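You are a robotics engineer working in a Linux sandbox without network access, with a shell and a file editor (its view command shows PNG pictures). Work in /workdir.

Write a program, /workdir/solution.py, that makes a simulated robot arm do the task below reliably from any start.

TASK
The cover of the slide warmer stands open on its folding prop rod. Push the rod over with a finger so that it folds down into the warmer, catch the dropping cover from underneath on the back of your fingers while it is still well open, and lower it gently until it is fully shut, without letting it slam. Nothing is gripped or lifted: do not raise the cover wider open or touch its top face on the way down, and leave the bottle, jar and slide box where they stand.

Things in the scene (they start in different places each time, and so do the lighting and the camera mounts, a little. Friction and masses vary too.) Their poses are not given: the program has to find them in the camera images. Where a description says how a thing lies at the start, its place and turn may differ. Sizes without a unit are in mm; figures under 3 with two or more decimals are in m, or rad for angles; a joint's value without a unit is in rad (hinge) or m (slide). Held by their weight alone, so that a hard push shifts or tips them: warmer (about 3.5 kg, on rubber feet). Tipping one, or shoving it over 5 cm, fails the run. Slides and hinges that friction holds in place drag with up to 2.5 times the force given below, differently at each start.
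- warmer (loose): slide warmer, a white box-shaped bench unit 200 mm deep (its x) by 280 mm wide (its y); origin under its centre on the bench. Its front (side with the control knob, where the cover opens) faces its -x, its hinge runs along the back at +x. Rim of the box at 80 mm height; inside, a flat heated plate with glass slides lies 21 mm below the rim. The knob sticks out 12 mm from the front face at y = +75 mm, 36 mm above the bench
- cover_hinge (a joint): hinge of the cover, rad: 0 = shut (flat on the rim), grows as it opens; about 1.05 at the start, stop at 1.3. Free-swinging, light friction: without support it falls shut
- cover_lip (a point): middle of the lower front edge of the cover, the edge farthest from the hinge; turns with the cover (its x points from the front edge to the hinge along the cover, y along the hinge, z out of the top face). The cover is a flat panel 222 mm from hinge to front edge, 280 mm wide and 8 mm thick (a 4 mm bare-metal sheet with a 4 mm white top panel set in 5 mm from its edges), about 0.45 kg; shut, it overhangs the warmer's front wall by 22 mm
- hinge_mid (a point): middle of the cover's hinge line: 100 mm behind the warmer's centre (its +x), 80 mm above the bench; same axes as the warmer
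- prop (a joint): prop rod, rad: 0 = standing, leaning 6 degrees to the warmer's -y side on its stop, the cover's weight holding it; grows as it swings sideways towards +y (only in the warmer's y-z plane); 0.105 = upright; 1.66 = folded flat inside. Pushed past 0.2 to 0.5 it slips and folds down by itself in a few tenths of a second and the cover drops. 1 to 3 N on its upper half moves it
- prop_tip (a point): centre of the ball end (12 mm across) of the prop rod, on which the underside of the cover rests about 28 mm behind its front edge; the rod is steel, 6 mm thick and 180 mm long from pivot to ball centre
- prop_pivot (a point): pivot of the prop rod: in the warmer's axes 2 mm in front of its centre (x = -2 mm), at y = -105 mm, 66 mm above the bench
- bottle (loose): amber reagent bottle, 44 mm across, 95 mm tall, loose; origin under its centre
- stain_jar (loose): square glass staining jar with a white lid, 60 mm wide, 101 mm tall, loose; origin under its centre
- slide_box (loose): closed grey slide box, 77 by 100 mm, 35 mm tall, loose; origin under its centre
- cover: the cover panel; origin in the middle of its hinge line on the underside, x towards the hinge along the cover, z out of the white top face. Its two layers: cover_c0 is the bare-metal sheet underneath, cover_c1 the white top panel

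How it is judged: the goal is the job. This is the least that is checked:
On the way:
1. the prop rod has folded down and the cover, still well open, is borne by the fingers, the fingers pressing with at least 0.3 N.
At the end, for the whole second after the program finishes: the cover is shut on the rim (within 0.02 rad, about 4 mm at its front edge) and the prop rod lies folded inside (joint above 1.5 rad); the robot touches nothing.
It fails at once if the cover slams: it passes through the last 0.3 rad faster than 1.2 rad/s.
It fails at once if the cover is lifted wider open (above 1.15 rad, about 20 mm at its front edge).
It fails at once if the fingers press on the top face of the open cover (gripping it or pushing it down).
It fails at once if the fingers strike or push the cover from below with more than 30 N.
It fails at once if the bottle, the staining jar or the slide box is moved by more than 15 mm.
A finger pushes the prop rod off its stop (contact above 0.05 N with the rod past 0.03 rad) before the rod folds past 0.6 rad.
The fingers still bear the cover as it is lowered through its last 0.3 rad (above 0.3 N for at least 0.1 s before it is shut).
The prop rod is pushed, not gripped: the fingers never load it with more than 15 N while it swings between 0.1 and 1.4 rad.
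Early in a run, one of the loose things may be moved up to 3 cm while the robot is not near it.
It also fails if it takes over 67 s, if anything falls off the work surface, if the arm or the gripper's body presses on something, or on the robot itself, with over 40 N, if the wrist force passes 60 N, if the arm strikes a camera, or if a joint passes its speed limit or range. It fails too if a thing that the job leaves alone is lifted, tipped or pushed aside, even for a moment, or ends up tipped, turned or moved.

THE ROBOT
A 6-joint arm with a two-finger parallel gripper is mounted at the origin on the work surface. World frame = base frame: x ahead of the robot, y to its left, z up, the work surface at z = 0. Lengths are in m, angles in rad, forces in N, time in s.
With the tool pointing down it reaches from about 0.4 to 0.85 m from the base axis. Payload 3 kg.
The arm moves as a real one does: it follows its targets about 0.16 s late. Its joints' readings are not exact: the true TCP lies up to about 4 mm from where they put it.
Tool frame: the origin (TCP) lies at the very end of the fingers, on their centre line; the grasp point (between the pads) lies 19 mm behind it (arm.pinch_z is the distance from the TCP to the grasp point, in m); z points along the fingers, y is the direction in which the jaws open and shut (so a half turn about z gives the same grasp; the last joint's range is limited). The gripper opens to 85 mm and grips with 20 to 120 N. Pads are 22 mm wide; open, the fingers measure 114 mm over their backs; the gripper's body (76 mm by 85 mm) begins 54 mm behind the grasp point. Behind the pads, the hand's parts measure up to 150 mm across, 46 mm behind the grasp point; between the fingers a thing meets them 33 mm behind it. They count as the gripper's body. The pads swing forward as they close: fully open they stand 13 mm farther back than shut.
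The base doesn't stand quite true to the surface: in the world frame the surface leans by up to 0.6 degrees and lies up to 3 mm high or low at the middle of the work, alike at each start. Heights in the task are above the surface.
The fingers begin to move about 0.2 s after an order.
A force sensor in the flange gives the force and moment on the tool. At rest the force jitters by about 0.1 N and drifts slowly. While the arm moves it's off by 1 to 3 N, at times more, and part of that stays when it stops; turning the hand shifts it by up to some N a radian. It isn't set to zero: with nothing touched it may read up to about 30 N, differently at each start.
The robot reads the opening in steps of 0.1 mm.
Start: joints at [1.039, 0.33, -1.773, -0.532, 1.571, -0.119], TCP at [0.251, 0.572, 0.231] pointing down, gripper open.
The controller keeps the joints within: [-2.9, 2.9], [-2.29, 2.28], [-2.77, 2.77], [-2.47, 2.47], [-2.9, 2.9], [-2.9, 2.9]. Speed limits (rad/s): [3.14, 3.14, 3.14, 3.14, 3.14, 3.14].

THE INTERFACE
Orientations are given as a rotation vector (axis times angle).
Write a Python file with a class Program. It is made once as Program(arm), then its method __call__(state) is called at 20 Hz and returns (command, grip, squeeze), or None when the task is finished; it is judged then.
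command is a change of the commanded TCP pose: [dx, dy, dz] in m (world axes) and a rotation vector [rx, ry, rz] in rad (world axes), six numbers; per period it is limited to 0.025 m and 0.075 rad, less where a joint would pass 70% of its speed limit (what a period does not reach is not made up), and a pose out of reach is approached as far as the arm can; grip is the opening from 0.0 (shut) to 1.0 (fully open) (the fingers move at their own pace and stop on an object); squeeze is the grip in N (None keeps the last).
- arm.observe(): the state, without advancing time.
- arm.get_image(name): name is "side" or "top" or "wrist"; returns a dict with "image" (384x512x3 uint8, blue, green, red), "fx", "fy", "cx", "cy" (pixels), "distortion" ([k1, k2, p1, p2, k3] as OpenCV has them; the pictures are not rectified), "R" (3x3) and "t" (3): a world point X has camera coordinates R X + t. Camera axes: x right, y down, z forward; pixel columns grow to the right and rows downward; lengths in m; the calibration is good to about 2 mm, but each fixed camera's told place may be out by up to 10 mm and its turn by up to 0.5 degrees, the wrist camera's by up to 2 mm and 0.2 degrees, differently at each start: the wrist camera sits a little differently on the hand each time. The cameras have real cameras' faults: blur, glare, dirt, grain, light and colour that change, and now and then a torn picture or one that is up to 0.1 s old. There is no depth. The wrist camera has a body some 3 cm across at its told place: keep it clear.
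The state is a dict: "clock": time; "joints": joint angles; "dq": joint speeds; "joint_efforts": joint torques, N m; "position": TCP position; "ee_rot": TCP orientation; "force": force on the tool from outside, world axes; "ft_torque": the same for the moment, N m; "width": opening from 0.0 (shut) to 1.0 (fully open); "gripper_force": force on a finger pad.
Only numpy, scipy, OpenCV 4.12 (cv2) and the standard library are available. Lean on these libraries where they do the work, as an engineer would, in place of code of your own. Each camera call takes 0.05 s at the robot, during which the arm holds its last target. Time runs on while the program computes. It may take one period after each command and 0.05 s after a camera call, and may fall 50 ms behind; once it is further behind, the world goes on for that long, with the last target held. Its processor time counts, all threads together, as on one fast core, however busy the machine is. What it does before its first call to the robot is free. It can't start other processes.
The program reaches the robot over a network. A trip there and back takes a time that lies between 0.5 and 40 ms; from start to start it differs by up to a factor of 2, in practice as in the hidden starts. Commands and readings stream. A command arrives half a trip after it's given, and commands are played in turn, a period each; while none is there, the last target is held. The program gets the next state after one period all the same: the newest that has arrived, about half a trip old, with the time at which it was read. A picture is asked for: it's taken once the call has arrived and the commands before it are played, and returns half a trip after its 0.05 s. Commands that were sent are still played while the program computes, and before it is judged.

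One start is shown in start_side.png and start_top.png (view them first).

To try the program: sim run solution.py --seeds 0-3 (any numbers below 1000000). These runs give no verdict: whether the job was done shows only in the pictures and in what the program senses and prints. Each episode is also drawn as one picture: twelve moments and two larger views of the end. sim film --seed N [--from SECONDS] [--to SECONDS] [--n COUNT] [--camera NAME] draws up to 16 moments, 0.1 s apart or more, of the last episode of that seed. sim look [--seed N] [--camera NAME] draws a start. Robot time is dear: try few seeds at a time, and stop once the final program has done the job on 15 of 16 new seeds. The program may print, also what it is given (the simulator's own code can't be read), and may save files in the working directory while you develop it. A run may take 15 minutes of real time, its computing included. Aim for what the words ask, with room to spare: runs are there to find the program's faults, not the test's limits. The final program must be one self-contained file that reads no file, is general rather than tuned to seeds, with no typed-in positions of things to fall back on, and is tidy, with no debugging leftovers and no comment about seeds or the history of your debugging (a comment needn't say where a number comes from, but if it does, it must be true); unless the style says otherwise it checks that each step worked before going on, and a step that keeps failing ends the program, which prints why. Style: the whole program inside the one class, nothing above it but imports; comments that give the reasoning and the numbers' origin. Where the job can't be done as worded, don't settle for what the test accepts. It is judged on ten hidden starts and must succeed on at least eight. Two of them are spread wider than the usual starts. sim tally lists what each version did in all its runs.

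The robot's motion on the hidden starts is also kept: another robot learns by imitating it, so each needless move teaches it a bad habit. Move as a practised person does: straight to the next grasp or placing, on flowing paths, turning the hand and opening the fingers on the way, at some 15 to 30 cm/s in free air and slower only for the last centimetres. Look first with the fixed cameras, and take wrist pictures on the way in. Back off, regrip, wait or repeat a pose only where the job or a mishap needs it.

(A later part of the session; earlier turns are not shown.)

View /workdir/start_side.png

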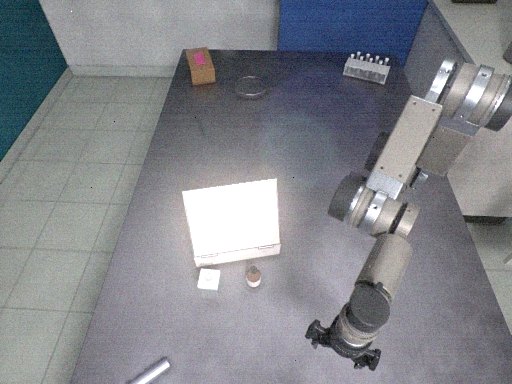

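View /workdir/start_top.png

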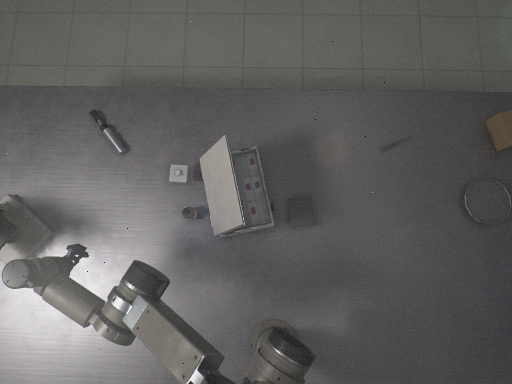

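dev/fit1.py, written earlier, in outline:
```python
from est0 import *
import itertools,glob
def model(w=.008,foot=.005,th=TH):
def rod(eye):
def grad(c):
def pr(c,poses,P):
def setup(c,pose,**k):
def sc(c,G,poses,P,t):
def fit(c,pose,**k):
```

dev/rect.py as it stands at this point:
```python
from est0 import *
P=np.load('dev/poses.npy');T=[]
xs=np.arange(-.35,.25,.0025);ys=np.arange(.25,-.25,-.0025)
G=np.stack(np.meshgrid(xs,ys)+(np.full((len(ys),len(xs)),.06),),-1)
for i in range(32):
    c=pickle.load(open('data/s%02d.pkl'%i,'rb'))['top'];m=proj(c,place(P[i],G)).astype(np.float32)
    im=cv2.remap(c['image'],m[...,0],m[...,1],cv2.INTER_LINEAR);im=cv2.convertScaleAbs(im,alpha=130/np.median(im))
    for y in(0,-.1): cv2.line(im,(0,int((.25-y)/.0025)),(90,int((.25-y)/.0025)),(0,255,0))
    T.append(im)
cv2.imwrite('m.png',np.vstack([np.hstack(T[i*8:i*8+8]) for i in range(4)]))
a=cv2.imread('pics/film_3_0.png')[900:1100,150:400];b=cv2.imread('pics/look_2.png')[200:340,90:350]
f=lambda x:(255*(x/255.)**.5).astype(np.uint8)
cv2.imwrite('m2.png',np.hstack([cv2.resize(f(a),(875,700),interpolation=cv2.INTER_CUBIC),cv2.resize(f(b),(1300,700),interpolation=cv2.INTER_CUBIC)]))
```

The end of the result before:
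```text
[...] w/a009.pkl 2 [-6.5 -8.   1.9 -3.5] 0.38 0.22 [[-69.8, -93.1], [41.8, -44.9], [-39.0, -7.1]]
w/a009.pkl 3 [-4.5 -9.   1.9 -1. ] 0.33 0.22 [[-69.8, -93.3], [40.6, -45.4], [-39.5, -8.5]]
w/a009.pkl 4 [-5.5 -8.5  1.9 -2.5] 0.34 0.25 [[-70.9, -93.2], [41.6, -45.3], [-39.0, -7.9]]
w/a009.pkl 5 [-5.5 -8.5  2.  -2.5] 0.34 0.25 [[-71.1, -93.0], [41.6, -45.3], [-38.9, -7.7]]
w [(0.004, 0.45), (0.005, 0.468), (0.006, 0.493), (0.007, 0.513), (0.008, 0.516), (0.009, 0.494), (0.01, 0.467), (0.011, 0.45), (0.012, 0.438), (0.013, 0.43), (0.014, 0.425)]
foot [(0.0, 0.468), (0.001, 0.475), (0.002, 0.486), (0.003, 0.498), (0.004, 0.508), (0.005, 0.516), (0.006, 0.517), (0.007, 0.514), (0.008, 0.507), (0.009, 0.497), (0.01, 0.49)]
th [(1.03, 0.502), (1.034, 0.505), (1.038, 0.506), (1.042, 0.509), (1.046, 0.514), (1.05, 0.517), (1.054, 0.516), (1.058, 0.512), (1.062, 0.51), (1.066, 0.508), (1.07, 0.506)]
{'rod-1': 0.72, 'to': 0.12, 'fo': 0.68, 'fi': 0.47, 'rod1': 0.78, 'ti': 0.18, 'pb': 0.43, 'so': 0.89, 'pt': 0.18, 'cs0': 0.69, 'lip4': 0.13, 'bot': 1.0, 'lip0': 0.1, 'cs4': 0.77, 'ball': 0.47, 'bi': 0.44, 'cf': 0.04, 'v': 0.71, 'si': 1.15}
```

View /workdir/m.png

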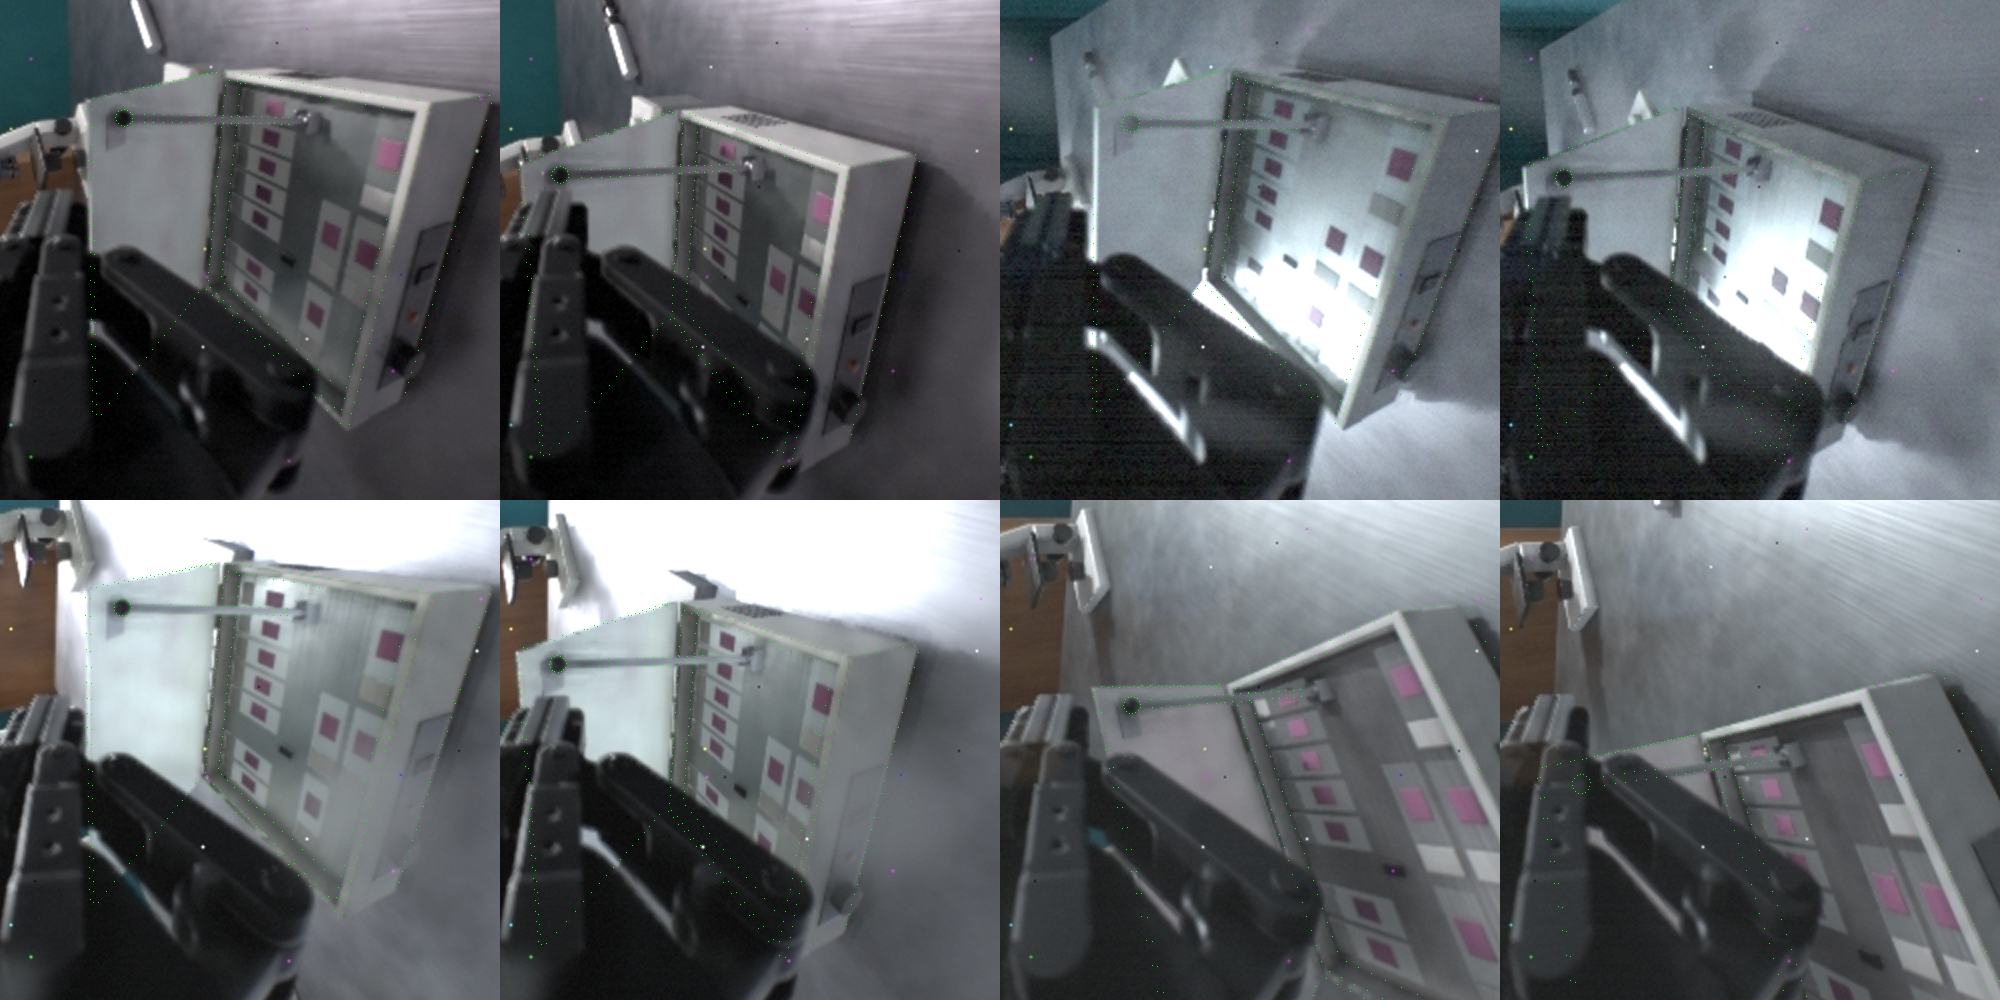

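```bash
cd /workdir; cat > solution.py <<'E'
import itertools

import cv2
import numpy as np
from scipy.interpolate import PchipInterpolator
from scipy.ndimage import gaussian_filter1d
from scipy.spatial.transform import Rotation


class Program:
    """Fold the slide warmer's prop rod, catch the cover and lower it shut.

    The hand is shut and held like a blade, one finger above the other. It comes over the
    cover and slips under it beside the rod, just below the underside. A sideways stroke
    pushes the rod over, and the cover drops a few millimetres onto the back of the upper
    finger. The finger draws out to the front edge and follows it down. It ends in the 22 mm
    by which the cover overhangs the front wall, so it bears the cover right onto the rim.

    The top camera finds the warmer; the wrist camera corrects that on the way in. Both fit
    the warmer's edges. A warmer pose is [x, y, z, yaw]; paths are in the warmer's axes.
    """

    class Failure(Exception):
        """A step did not work, and going on would not help."""

    PERIOD = 0.05

    # The warmer, from the task's description.
    HALF_DEPTH, HALF_WIDTH, RIM, PLATE = 0.100, 0.140, 0.080, 0.059
    COVER_LENGTH, SHEET, OPEN = 0.222, 0.004, 1.05
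    PIVOT = np.array([-0.002, -0.105, 0.066])
    ROD_LENGTH, ROD_RADIUS, BALL_RADIUS, UPRIGHT, FOLDED = 0.180, 0.003, 0.006, 0.105, 1.66
    # Wall thickness and height of the feet, fitted to wrist pictures.
    WALL, FEET = 0.0075, 0.0055

    # The arm's links, fitted to its joint and TCP readings.
    SHOULDER_HEIGHT, SIDE_OFFSET, STRETCHED = 0.2755, 0.0742, 0.6767
    WRIST_LINK, TOOL_LENGTH = 0.232, 0.2269
    # The front end of the upper finger's back in the tool frame, and the outline of the shut
    # hand in the wrist camera, both read off wrist pictures. Paths are those of this "nose".
    NOSE = np.array([0.0, -0.013, -0.003])
    HAND_OUTLINE = np.array([[20, 384], [20, 295], [190, 228], [203, 212], [248, 212],
                             [250, 236], [272, 236], [366, 300], [366, 384]], np.int32)

    # Least mean edge strength of a true fit.
    TOP_MATCH, WRIST_MATCH = 0.3, 0.3
    # The job takes under 5 N and the sensor's errors are of the same size: more is a collision.
    FORCE_LIMIT = 20.0

    def __init__(self, arm):
        cv2.setNumThreads(1)
        self.arm = arm
        self.state = None
        self.position = self.attitude = None  # the commanded TCP pose
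        self.rest_force = None
        self.fix = None    # best knowledge: the warmer's pose and the hand's swing
        self.frame = None  # what the motion uses: it glides to the fix without a jerk
        self.steps = self.job()

    def __call__(self, state):
        self.state = state
        try:
            command = next(self.steps, None)
        except self.Failure as failure:
            print(f"Stopped at {state['clock']:.1f} s: {failure}")
            return None
        return None if command is None else (command, 0.0, 40.0)

    # ------------------------------------------------------------------ the job

    def job(self):
        self.position = np.array(self.state["position"])
        self.attitude = Rotation.from_rotvec(self.state["ee_rot"])
        self.rest_force = np.array(self.state["force"])
        pose = self.find_warmer()
        self.fix = np.r_[pose, self.choose_swing(pose)]
        self.frame = self.fix.copy()

        path, marks = self.schedule(self.way_in() + self.stroke() + self.lowering())
        yield from self.come_in(path[:marks["gate"]], marks)
        yield from self.follow(path[marks["gate"]:marks["check"]])
        self.look("check")
        yield from self.follow(path[marks["check"]:])
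        yield from self.hold(0.3)
        self.look("end")

    def look(self, tag):
        self.arm.get_image("wrist")

    def find_warmer(self):
        """The warmer's pose to about 15 mm, searched over the bench within the arm's reach."""
        for _ in range(5):
            view = self.view("top")
            pose, match = self.finish(self.locate(
                view, self.edges_from_above, np.arange(0.30, 0.80, 0.01),
                np.arange(-0.30, 0.40, 0.01), np.radians(np.arange(0, 360, 4)), 0.0, False))
            if match > self.TOP_MATCH:
                return pose
        raise self.Failure("the top camera does not find the open warmer.")

    def come_in(self, path, marks):
        """Move to the gate in front of the rod, fixing the warmer's pose on the way."""
        looks = [index for name, index in marks.items() if name.startswith("look")]
        sightings, work = [], iter(())
        for index, point in enumerate(path):
            if index in looks:
                self.finish(work)
                work = self.sight(sightings)
            next(work, None)
            yield self.step_to(point)
        self.finish(work)
        for _ in range(6):
            if self.agreed(sightings) is not None:
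                return
            yield from self.hold(0.3)
            self.finish(self.sight(sightings))
        raise self.Failure("the wrist pictures do not agree on where the warmer stands.")

    def sight(self, sightings):
        """Take a wrist picture and update the fix, in slices short enough to keep moving."""
        view = self.view("wrist")
        # The top camera may be 20 mm out, and the warmer may have been moved by 30 mm since.
        span = np.arange(-0.048, 0.049, 0.006)
        x, y, z, yaw = self.fix[:4]
        pose, match = yield from self.locate(view, self.edges_from_front, x + span, y + span,
                                             yaw + np.arange(-0.12, 0.121, 0.03), z, True)
        if match > self.WRIST_MATCH:
            sightings.append(pose)
            agreed = self.agreed(sightings)
            pose = pose if agreed is None else agreed
            self.fix = np.r_[pose, self.choose_swing(pose)]

    def agreed(self, sightings):
        """Mean of the newest group of sightings that agree within 4 mm where the finger works.

        A stale or torn picture gives a pose that no other picture bears out.
        """
        spots = np.array([self.rod_point(0.0, self.ROD_LENGTH), self.cover_point(0.0, 0.222, -0.085)])
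        places = self.to_world(np.reshape(sightings, (-1, 4)), spots)
        for place in places[::-1][:2]:
            near = np.linalg.norm(places - place, axis=2).max(axis=1) < 0.004
            if near.sum() >= 2:
                return np.mean(np.array(sightings)[near], axis=0)
        return None

    # ------------------------------------------------------------------ the path
    # A waypoint is (name, [x, y, z, pitch, turn], speed): the nose's place, the fingers' pitch
    # below the horizontal, and the hand's turn about the vertical on top of its working swing.

    def way_in(self):
        """From the present pose over the cover's edge (0.277 m high) and down in front of it."""
        x, y, z, yaw, swing = self.frame
        nose = self.position + self.attitude.apply(self.NOSE) - [x, y, z]
        nose = Rotation.from_euler("z", -yaw).apply(nose) - self.swing_shift(swing)
        across, _, along = self.attitude.as_matrix().T
        turn = np.arctan2(across[0], -across[1]) - yaw - swing
        start = [*nose, np.arcsin(np.clip(-along[2], -1, 1)), (turn + np.pi) % (2 * np.pi) - np.pi]
        return [("", start, 0.30)] + self.descent()

    def descent(self):
        return [("", [0.030, -0.040, 0.345, 0.90, 0.0], 0.28),
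                ("look1", [-0.060, -0.095, 0.335, 0.68, 0.0], 0.18),
                ("look2", [-0.095, -0.125, 0.305, 0.56, 0.0], 0.11),
                ("look3", [-0.090, -0.143, 0.275, 0.47, 0.0], 0.10),
                ("gate", [-0.050, -0.150, 0.245, 0.40, 0.0], 0.10)]

    def stroke(self):
        """In beside the rod, then sideways until the rod is past 0.6 rad and must slip.

        The nose runs 14 mm beyond the rod's plane and 7 mm from the cover's underside. At a
        pitch of 0.38 rad the knuckles behind the fingers stay 10 mm clear of the cover.
        """
        x = self.PIVOT[0] + 0.014
        z = self.RIM + (self.HALF_DEPTH - x) * np.tan(self.OPEN) - 0.007 / np.cos(self.OPEN)
        return [("", [x - 0.008, -0.150, z + 0.003, 0.38, 0.0], 0.06),
                ("", [x, -0.140, z, 0.38, 0.0], 0.05),
                ("", [x, -0.110, z, 0.38, 0.0], 0.08),
                ("", [x, -0.055, z, 0.38, 0.0], 0.08),
                ("", [x - 0.003, -0.042, z, 0.38, 0.0], 0.04)]

    def lowering(self):
        """Out along the underside to 13 mm behind the edge, round the hinge, and away.

        At that radius the nose ends 9 mm before the front wall. The hand tips up and keeps to
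        the rod's side, clear of the bench and of what stands before the knob. The cover turns at
        0.5 rad/s at most and lands at 0.2 rad/s. The edge rides a little above the nose, so the
        arc goes on to 0.1 rad below the rim before the finger leaves.
        """
        radius = self.COVER_LENGTH - 0.013
        arc = [("", 0.92, 0.183, -0.046, 0.38, 0.08), ("check", 0.83, 0.201, -0.054, 0.39, 0.10),
               ("", 0.72, radius, -0.063, 0.42, 0.11), ("", 0.58, radius, -0.073, 0.47, 0.11),
               ("", 0.44, radius, -0.081, 0.52, 0.11), ("", 0.30, radius, -0.085, 0.55, 0.10),
               ("", 0.16, radius, -0.085, 0.55, 0.07), ("", 0.04, radius, -0.085, 0.55, 0.04),
               ("", -0.08, radius, -0.085, 0.55, 0.04)]
        way = [(name, [*self.cover_point(angle, reach, y), pitch, 0.0], speed)
               for name, angle, reach, y, pitch, speed in arc]
        return way + [("", [-0.116, -0.085, 0.055, 0.55, 0.0], 0.06),
                      ("", [-0.135, -0.085, 0.055, 0.55, 0.0], 0.12),
                      ("", [-0.180, -0.085, 0.080, 0.55, 0.0], 0.15)]

    def schedule(self, waypoints):
        """One point per period through the waypoints, and the index of each named waypoint."""
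        names, points, speeds = zip(*waypoints)
        points = np.array(points)
        knots = np.r_[0, np.cumsum(np.linalg.norm(np.diff(points[:, :3], axis=0), axis=1))]
        along = np.linspace(0, knots[-1], 1500)
        # Starting and stopping at 0.6 m/s^2.
        ramp = np.sqrt(2 * 0.6 * np.minimum(along, knots[-1] - along)) + 0.01
        speed = np.minimum(np.interp(along, knots, speeds), ramp)
        times = np.r_[0, np.cumsum(2 * np.diff(along) / (speed[1:] + speed[:-1]))]
        ticks = np.interp(np.arange(0, times[-1] + self.PERIOD, self.PERIOD), times, along)
        # This interpolant never overshoots a waypoint; the filter rounds its corners.
        path = gaussian_filter1d(PchipInterpolator(knots, points)(ticks), 1.0, axis=0, mode="nearest")
        return path, {name: int(np.searchsorted(ticks, knot))
                      for name, knot in zip(names, knots) if name}

    @staticmethod
    def swing_shift(swing):
        """Swung towards the rod, the pad leads with a corner and is wider in the rod's plane."""
        return np.array([0.011, 0.014, 0.0]) * min(np.sin(swing), 0.0)

    def hand_poses(self, frame, points):
        """TCP positions and attitudes in the world for path points."""
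        points = np.atleast_2d(points)
        heading = frame[3] + frame[4] + points[:, 4]
        # The quarter turns put the jaws one above the other, the camera on the rod's side.
        attitudes = Rotation.from_euler("ZYZ", np.c_[heading, np.pi / 2 + points[:, 3],
                                                     np.full(len(points), -np.pi / 2)])
        noses = self.to_world(frame[None, :4], points[:, :3] + self.swing_shift(frame[4]))[0]
        return noses - attitudes.apply(self.NOSE), attitudes

    def choose_swing(self, pose):
        """The smallest swing of the hand from square-on with which the arm can do the path."""
        points = np.array([point for _, point, _ in self.descent() + self.stroke() + self.lowering()])
        best, best_room = 0.0, -np.inf
        for swing in sorted(np.radians(np.arange(-42, 21, 3)), key=abs):
            positions, attitudes = self.hand_poses(np.r_[pose, swing], points)
            along = attitudes.apply([0, 0, 1])
            wrist = positions - self.TOOL_LENGTH * along
            distance = np.hypot(wrist[:, 0], wrist[:, 1])
            base = np.arctan2(wrist[:, 1], wrist[:, 0]) - np.arcsin(self.SIDE_OFFSET / distance)
            dip = np.arctan2(-along[:, 2], along[:, 0] * np.cos(base) + along[:, 1] * np.sin(base))
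            out = np.sqrt(distance ** 2 - self.SIDE_OFFSET ** 2) - self.WRIST_LINK * np.sin(dip)
            height = wrist[:, 2] - self.WRIST_LINK * np.cos(dip)
            # The fourth joint must stay 20 mm inside the stretched arm's reach, and high
            # enough for its housing to pass over the 0.1 m tall jar.
            room = min(self.STRETCHED - 0.02 - np.hypot(out, height - self.SHOULDER_HEIGHT).max(),
                       height.min() - 0.19)
            if room > 0:
                return swing
            if room > best_room:
                best, best_room = swing, room
        if best_room < -0.015:
            raise self.Failure("the arm cannot reach under the cover where the warmer stands.")
        return best

    # ------------------------------------------------------------------ moving

    def step_to(self, point):
        """The command that takes the nose to a path point."""
        if np.linalg.norm(self.state["force"] - self.rest_force) > self.FORCE_LIMIT:
            raise self.Failure("the hand has run into something.")
        limit = np.array([0.005, 0.005, 0.005, 0.02, 0.02])
        self.frame += np.clip(0.3 * (self.fix - self.frame), -limit, limit)
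        positions, attitudes = self.hand_poses(self.frame, point)
        command = np.r_[positions[0] - self.position, (attitudes[0] * self.attitude.inv()).as_rotvec()]
        # Stay inside the controller's limits per period, as it would drop the excess unnoticed.
        command /= max(1.0, np.linalg.norm(command[:3]) / 0.024, np.linalg.norm(command[3:]) / 0.07)
        self.position = self.position + command[:3]
        self.attitude = Rotation.from_rotvec(command[3:]) * self.attitude
        return command

    def follow(self, path):
        for point in path:
            yield self.step_to(point)

    def hold(self, seconds):
        for _ in range(round(seconds / self.PERIOD)):
            yield np.zeros(6)

    @staticmethod
    def finish(work):
        """Run a sliced computation to its end and return its result."""
        try:
            while True:
                next(work)
        except StopIteration as stop:
            return stop.value

    # ------------------------------------------------------------------ the warmer's shape
    # A set of edges is an array [n, 2, 3]: sample points, each with its edge's direction.

    def cover_point(self, angle, reach, y, lift=0.0):
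        """A point `reach` from the hinge along the cover and `lift` above its underside."""
        cos, sin = np.cos(angle), np.sin(angle)
        return np.array([self.HALF_DEPTH - reach * cos + lift * sin, y,
                         self.RIM + reach * sin + lift * cos])

    def rod_point(self, angle, reach):
        lean = angle - self.UPRIGHT
        return self.PIVOT + reach * np.array([0.0, np.sin(lean), np.cos(lean)])

    @staticmethod
    def sample(lines, spacing):
        edges = []
        for start, end in np.array(lines, float):
            length = np.linalg.norm(end - start)
            count = max(int(length / spacing), 2)
            points = start + np.outer((np.arange(count) + 0.5) / count, end - start)
            edges.append(np.stack([points, np.tile((end - start) / length, (count, 1))], axis=1))
        return np.concatenate(edges)

    def cover_outline(self, angle, lift):
        """The cover's front edge and its two sides."""
        front, back = ([self.cover_point(angle, reach, y, lift)
                        for y in (-self.HALF_WIDTH, self.HALF_WIDTH)]
                       for reach in (self.COVER_LENGTH, 0.0))
        return [front, [back[0], front[0]], [back[1], front[1]]]

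    def box_outline(self, inset, z):
        """Front, rod side, far side and back of a rectangle round the box."""
        x, y = self.HALF_DEPTH - inset, self.HALF_WIDTH - inset
        return [[[-x, -y, z], [-x, y, z]], [[-x, -y, z], [x, -y, z]],
                [[-x, y, z], [x, y, z]], [[x, -y, z], [x, y, z]]]

    def rod_edges(self, angle, eye):
        """The outline of the rod and its ball as seen from `eye`."""
        tip = self.rod_point(angle, self.ROD_LENGTH)
        side = np.cross(tip - self.PIVOT, eye - tip)
        side /= np.linalg.norm(side)
        up = np.cross(side, eye - tip) / np.linalg.norm(eye - tip)
        shaft = np.array([self.rod_point(angle, 0.015), self.rod_point(angle, 0.170)])
        turns = np.linspace(0, 2 * np.pi, 16, endpoint=False)[:, None]
        ball = np.stack([tip + self.BALL_RADIUS * (np.cos(turns) * side + np.sin(turns) * up),
                         np.cos(turns) * up - np.sin(turns) * side], axis=1)
        flanks = [shaft + sign * self.ROD_RADIUS * side for sign in (-1, 1)]
        return np.concatenate([self.sample(flanks, 0.008), ball])

    def edges_from_above(self, eye):
        """The cover and the part of the rim that it does not hide."""
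        x, y = self.HALF_DEPTH, self.HALF_WIDTH
        front, _, _, back = self.box_outline(0.0, self.RIM)
        sides = [[[-x, side, self.RIM], [-0.02, side, self.RIM]] for side in (-y, y)]
        return self.sample(self.cover_outline(self.OPEN, self.SHEET / 2) + [front, back] + sides, 0.025)

    def edges_from_front(self, eye):
        """What the wrist camera sees from before the warmer, on the rod's side."""
        corner = [[-self.HALF_DEPTH, -self.HALF_WIDTH, z] for z in (self.FEET, self.RIM)]
        lines = (self.cover_outline(self.OPEN, 0.0) + self.cover_outline(self.OPEN, self.SHEET)[:2]
                 + self.box_outline(0.0, self.RIM)[:3] + self.box_outline(self.WALL, self.RIM)
                 + self.box_outline(self.WALL, self.PLATE)[2:] + self.box_outline(0.0, self.FEET)[:1]
                 + [corner])
        return np.concatenate([self.sample(lines, 0.012), self.rod_edges(0.0, eye)])

    # ------------------------------------------------------------------ seeing

    def view(self, camera):
        """A picture's calibration with its gradient, freed of distortion and of the lighting."""
        view = dict(self.arm.get_image(camera))
        view["K"] = np.array([[view["fx"], 0, view["cx"]], [0, view["fy"], view["cy"]], [0, 0, 1]])
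        grey = cv2.cvtColor(view["image"], cv2.COLOR_BGR2GRAY)
        if np.any(view["distortion"]):
            grey = cv2.undistort(grey, view["K"], np.asarray(view["distortion"]))
        # The logarithm makes an edge as strong in shade as in light. Dividing by the contrast
        # around it lets the faint white-on-white edges count as much as a glint.
        level = cv2.GaussianBlur(np.log(grey.astype(np.float32) + 10), (0, 0), 0.7)
        dx, dy = (cv2.Sobel(level, cv2.CV_32F, *order, scale=1 / 8) for order in ((1, 0), (0, 1)))
        contrast = cv2.GaussianBlur(cv2.magnitude(dx, dy), (0, 0), 2.5) + 0.01
        view["gradient"] = np.dstack([dx / contrast, dy / contrast])
        view["clear"] = np.ones(grey.shape, np.uint8)
        if camera == "wrist":
            cv2.fillPoly(view["clear"], [self.HAND_OUTLINE], 0)
            view["gradient"] *= view["clear"][..., None]
        return view

    @staticmethod
    def to_world(poses, points):
        """[poses, points, 3]: points of the warmer in the world, for each pose."""
        x, y, z, yaw = poses.T[..., None]
        cos, sin = np.cos(yaw), np.sin(yaw)
        return np.stack([x + cos * points[:, 0] - sin * points[:, 1],
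                         y + sin * points[:, 0] + cos * points[:, 1], z + points[:, 2]], axis=-1)

    def pixels(self, view, poses, points):
        rays = self.to_world(np.atleast_2d(poses), points) @ (view["K"] @ view["R"]).T + view["K"] @ view["t"]
        return (rays[..., :2] / np.maximum(rays[..., 2:], 1e-3)).astype(np.float32)

    @staticmethod
    def eye(view, pose):
        """The camera's place in the warmer's axes."""
        return Rotation.from_euler("z", -pose[3]).apply(-view["R"].T @ view["t"] - pose[:3])

    def visible(self, view, pose, edges):
        """The edge points in the picture and off the hand, with their edges' normals in it."""
        here, ahead = (self.pixels(view, pose, edges[:, 0] + step * edges[:, 1])[0] for step in (0, 0.002))
        keep = cv2.remap(view["clear"], here[None], None, cv2.INTER_NEAREST)[0] > 0
        normals = (ahead - here)[keep, ::-1] * [-1, 1]
        return edges[keep, 0], normals / (np.linalg.norm(normals, axis=1, keepdims=True) + 1e-9)

    @staticmethod
    def strength(gradient, normals):
        """Gradient across an edge less that along it, so that grain and texture score little."""
        dx, dy, nx, ny = gradient[..., 0], gradient[..., 1], normals[..., 0], normals[..., 1]
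        return np.maximum(np.abs(dx * nx + dy * ny) - np.abs(dx * ny - dy * nx), 0)

    def match(self, view, poses, points, normals):
        """Mean edge strength under the points, for each pose."""
        gradient = cv2.remap(view["gradient"], self.pixels(view, poses, points), None, cv2.INTER_LINEAR)
        return self.strength(gradient, normals).mean(axis=1)

    def locate(self, view, model, xs, ys, yaws, z, free_height):
        """Best pose and its match: a grid search, then the best few cells refined.

        A generator that pauses after each slice of the work.
        """
        # Blurred edge maps for 8 directions, so that an edge a grid step away still counts.
        turns = np.arange(8) * np.pi / 8
        maps = np.stack([cv2.GaussianBlur(self.strength(view["gradient"], normal), (0, 0), 1.8)
                         for normal in np.c_[np.cos(turns), np.sin(turns)].astype(np.float32)])
        yield
        centre = np.array([xs.mean(), ys.mean(), z, yaws.mean()])
        edges = model(self.eye(view, centre))
        edges = edges[::max(len(edges) // 120, 1)]
        grid = np.array(list(itertools.product(xs, ys, [z], [0.0])))
        cells = []
        for yaw in yaws:
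            grid[:, 3] = centre[3] = yaw
            points, normals = self.visible(view, centre, edges)
            if len(points) < 20:
                continue
            layer = np.round(np.arctan2(normals[:, 1], normals[:, 0]) / np.pi * 8).astype(int) % 8
            spots = np.clip(self.pixels(view, grid, points), 0, np.float32(maps.shape[:0:-1]) - 1)
            spots[..., 1] += layer * maps.shape[1]
            scores = cv2.remap(np.vstack(maps), spots, None, cv2.INTER_LINEAR).mean(axis=1)
            cells += [(scores[index], grid[index].copy()) for index in np.argsort(-scores)[:2]]
        yield
        cells.sort(key=lambda cell: -cell[0])
        fits = [self.refine(view, pose, model(self.eye(view, pose)), free_height) for _, pose in cells[:4]]
        return max(fits, key=lambda fit: fit[1], default=(centre, 0.0))

    def refine(self, view, pose, edges, free_height):
        """Climb to the best match nearby with a shrinking pattern of steps."""
        points, normals = self.visible(view, pose, edges)
        if len(points) < 20:
            return pose, 0.0
        # Scale the steps so that each moves the edges by one pixel. That lets the search follow
        # the long ridge along the line of sight.
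        free = np.eye(4)[[0, 1, 2, 3] if free_height else [0, 1, 3]]
        shifts = self.pixels(view, pose + 0.001 * free, points) - self.pixels(view, pose, points)
        slopes = (shifts * normals).sum(axis=2) / 0.001
        gains, axes = np.linalg.eigh(slopes @ slopes.T / len(points))
        pattern = np.array(list(itertools.product((-1, 0, 1), repeat=len(free))))
        pattern = pattern @ (axes / np.sqrt(gains)).T @ free
        for size in (1.0, 0.7, 0.5, 0.35, 0.25, 0.15, 0.1):
            scores = self.match(view, pose + size * pattern, points, normals)
            pose = pose + size * pattern[scores.argmax()]
        return pose, scores.max()
E
cat > dev/off.py <<'E'
import sys;sys.path.insert(0,'.')
import pickle,glob,time,numpy as np,cv2
from solution import Program
import fit1
class A:
    def get_image(s,n): return s.c
a=A();P=Program(a)
np.set_printoptions(suppress=True,linewidth=200)
if __name__=='__main__':
  if 't' in sys.argv[1]:
    ref=np.load('dev/poses.npy')
    for i in range(32):
        a.c=pickle.load(open('data/s%02d.pkl'%i,'rb'))['top'];t=time.time();v=P.view('top')
        p,m=P.finish(P.locate(v,P.edges_from_above,np.arange(.3,.8,.01),np.arange(-.3,.4,.01),np.radians(np.arange(0,360,4)),0.,False));t=time.time()-t
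        _,m2=P.finish(P.locate(v,P.edges_from_above,np.arange(.3,.8,.01),np.arange(-.3,.4,.01),p[3]+np.radians(np.arange(30,330,4)),0.,False))
        print(i,((p[[0,1,3]]-ref[i])*[1e3,1e3,57.3]).round(1),round(m,2),round(m2,2),round(t,2),round(np.degrees(P.choose_swing(p))))
  if 'w' in sys.argv[1]:
    for f in sorted(glob.glob('w/a*.pkl')):
        d=pickle.load(open(f,'rb'));p0=np.r_[d['pose'][:2],0,d['pose'][2]]
        for k,c in enumerate(d['im'][:5]):
            a.c=c;t=time.time();v=P.view('wrist');sp=np.arange(-.048,.049,.006);q=p0+np.r_[np.random.uniform(-.03,.03,2),0,np.random.uniform(-.05,.05)]
            p,m=P.finish(P.locate(v,P.edges_from_front,q[0]+sp,q[1]+sp,q[3]+np.arange(-.12,.121,.03),0,True));t=time.time()-t
            q=p0+[.1,0,0,0];_,m2=P.finish(P.locate(v,P.edges_from_front,q[0]+sp,q[1]+sp,q[3]+np.arange(-.12,.121,.03),0,True))
            S=fit1.stains(c,p[[0,1,3,2]]);pick=[S[np.linalg.norm(S-q,axis=1).argmin()].round(1).tolist() for q in([-70,-85],[55,-60],[-35,10])] if len(S) else None
            print(f,k,((p-p0)*[1e3,1e3,1e3,57.3]).round(1),round(m,2),round(m2,2),round(t,2),pick)
E
python3 dev/off.py tw
```

```text
0 [-6.5  2.9  1.3] 1.33 0.77 2.13 0
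1 [ 8.4 -3.4 -1.6] 1.02 0.64 1.92 0
2 [-3.6  2.5  2.3] 1.25 0.76 1.59 -3
3 [-0.1  6.5  0. ] 1.27 0.81 1.89 0
4 [-1.3  3.3  1.8] 1.2 0.79 1.71 0
5 [-0.5  3.2 -1. ] 1.19 0.71 1.92 0
6 [-5.4  8.4 -2. ] 1.25 1.09 1.83 0
7 [ 4.9 -0.5 -0.2] 1.26 0.73 1.9 0
8 [2.4 8.3 0. ] 1.28 0.92 1.91 0
9 [-3.8 -5.1  2. ] 1.03 0.76 1.83 -30
10 [ 3.5  0.5 -2.9] 1.19 0.77 2.0 0
11 [-3.6  2.   2. ] 1.22 0.69 1.67 0
12 [ 2.2  4.3 -1.9] 1.04 0.81 1.81 0
13 [-1.3  0.9 -0.4] 1.08 0.82 1.93 -12
14 [ 9.5  4.5 -2.9] 1.03 0.63 1.59 -21
15 [ 3.4 -0.1 -2.3] 1.05 0.95 1.29 0
16 [-2.4  5.8 -1.4] 1.31 0.75 1.15 0
17 [-3.6  1.6  0. ] 1.34 0.92 1.92 0
18 [-4.6 -1.8  2.4] 1.32 0.78 1.48 0
19 [ 0.1 -2.5 -3. ] 1.13 0.79 1.51 0
20 [-4.8  7.6 -1.9] 1.35 0.7 1.79 0
21 [-8.2  3.2  0.4] 1.43 0.82 1.78 0
22 [-5.1  5.1 -1.7] 1.22 0.67 1.58 0
23 [-7.6  0.4  0.4] 1.13 0.63 1.32 0
24 [-3.1  0.4  1.9] 1.16 0.61 1.72 0
25 [-4.  -4.1  1.7] 1.16 0.96 1.41 -6
26 [-5.4 -6.3 -0.5] 1.29 0.82 1.8 -12
27 [-3.3  6.8 -0.3] 1.33 0.73 1.81 -3
28 [-5.2  9.1 -1.3] 1.28 0.89 1.32 0
29 [-7.2  3.1  0.3] 1.17 0.81 1.55 -6
30 [-2.9  7.7 -0.7] 1.09 0.86 1.97 0
31 [-4.2 -2.8 -0.7] 1.22 0.71 1.8 -33
w/a005.pkl 0 [2.7 0.  0.4 1.5] 0.9 0.56 0.1 [[-72.9, -94.0], [39.6, -46.1], [-40.4, -8.9]]
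w/a005.pkl 1 [ 1.6  1.8 -2.4  1.2] 0.92 0.44 0.08 [[-73.3, -94.1], [39.8, -45.5], [-40.8, -8.1]]
w/a005.pkl 2 [-0.3  4.5 -6.8  1. ] 0.95 0.52 0.16 [[-71.7, -92.8], [42.3, -74.8], [-40.4, -5.8]]
w/a005.pkl 3 [-0.4  3.7 -6.4  1.2] 0.98 0.47 0.09 [[-72.3, -92.7], [39.8, -73.9], [-40.4, -5.8]]
w/a005.pkl 4 [ -2.2   4.9 -10.4   1.1] 0.99 0.47 0.1 [[-72.0, -92.1], [45.2, -41.9], [-38.4, -3.3]]
w/a006.pkl 0 [ 1.9 -0.7  1.  -2.1] 0.82 0.36 0.13 [[-72.3, -95.1], [40.5, -46.1], [-40.6, -9.8]]
w/a006.pkl 1 [ 0.5  0.8 -0.1 -1.7] 0.78 0.41 0.14 [[-74.1, -95.1], [38.5, -77.9], [-74.1, -95.1]]
w/a006.pkl 2 [ 0.8 -1.   1.6 -2.9] 0.72 0.32 0.08 [[-72.2, -97.1], [39.2, -107.9], [-72.2, -97.1]]
w/a006.pkl 3 [-1.2  0.6  0.1 -1.4] 0.76 0.33 0.08 [[37.8, -110.5], [37.8, -110.5], [37.8, -110.5]]
w/a006.pkl 4 [-0.2 -1.   1.8 -1.5] 0.86 0.46 0.07 [[-74.8, -97.3], [38.0, -110.1], [-74.5, -12.2]]
w/a007.pkl 0 [ 3.3 -7.5 -1.1 -0. ] 0.84 0.37 0.09 [[-71.9, -95.2], [41.3, -45.8], [-39.8, -8.9]]
w/a007.pkl 1 [ 2.6 -6.2 -0.9  0.4] 0.94 0.45 0.09 [[-73.3, -94.6], [39.4, -77.9], [-73.2, -8.9]]
w/a007.pkl 2 [ 1.7 -5.4 -0.3  0.2] 0.95 0.47 0.08 None
w/a007.pkl 3 [ 1.6 -5.4 -1.9  0.4] 0.97 0.46 0.1 [[-74.3, -8.2], [-74.3, -8.2], [-74.3, -8.2]]
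w/a007.pkl 4 [ 1.4 -6.4 -0.7  0.4] 1.04 0.5 0.06 [[-74.5, -94.2], [-41.9, -9.4], [-41.9, -9.4]]
w/a008.pkl 0 [ 5.4 14.6 -5.3  0.2] 0.89 0.39 0.21 [[-79.8, -94.2], [35.2, -44.1], [-46.9, -7.0]]
w/a008.pkl 1 [6.3 7.2 2.5 0.2] 0.81 0.36 0.13 [[-74.8, -95.4], [37.1, -46.8], [-42.5, -10.9]]
w/a008.pkl 2 [5.3 7.3 1.  0.6] 0.85 0.39 0.1 [[-74.7, -95.0], [37.4, -46.9], [-42.8, -9.8]]
w/a008.pkl 3 [6.  6.3 2.9 0.7] 0.81 0.38 0.12 [[-74.8, -96.2], [35.7, -48.3], [-43.4, -11.5]]
w/a008.pkl 4 [ 5.3  7.4 -1.8  0.3] 0.82 0.36 0.07 [[40.4, -107.4], [40.2, -44.7], [39.9, 18.0]]
w/a009.pkl 0 [-4.8 -7.5  1.5  1.6] 0.89 0.36 0.14 [[-72.8, -93.8], [39.4, -45.3], [-40.6, -8.8]]
w/a009.pkl 1 [-5.4 -9.   0.3  1.3] 0.97 0.38 0.11 [[-71.4, -94.9], [39.9, -46.2], [-40.0, -9.7]]
w/a009.pkl 2 [-18.3   1.1 -22.8   1.9] 1.23 0.65 0.08 [[-69.4, -89.0], [50.9, -70.8], [-36.0, 3.6]]
w/a009.pkl 3 [-17.2  -0.5 -21.2   1.9] 1.25 0.75 0.06 [[-69.3, -89.0], [51.2, -70.7], [-36.1, 3.4]]
w/a009.pkl 4 [ -1.7 -11.    5.6   1.9] 1.26 0.86 0.05 [[-71.9, -94.9], [36.4, -48.8], [-41.0, -12.8]]
```

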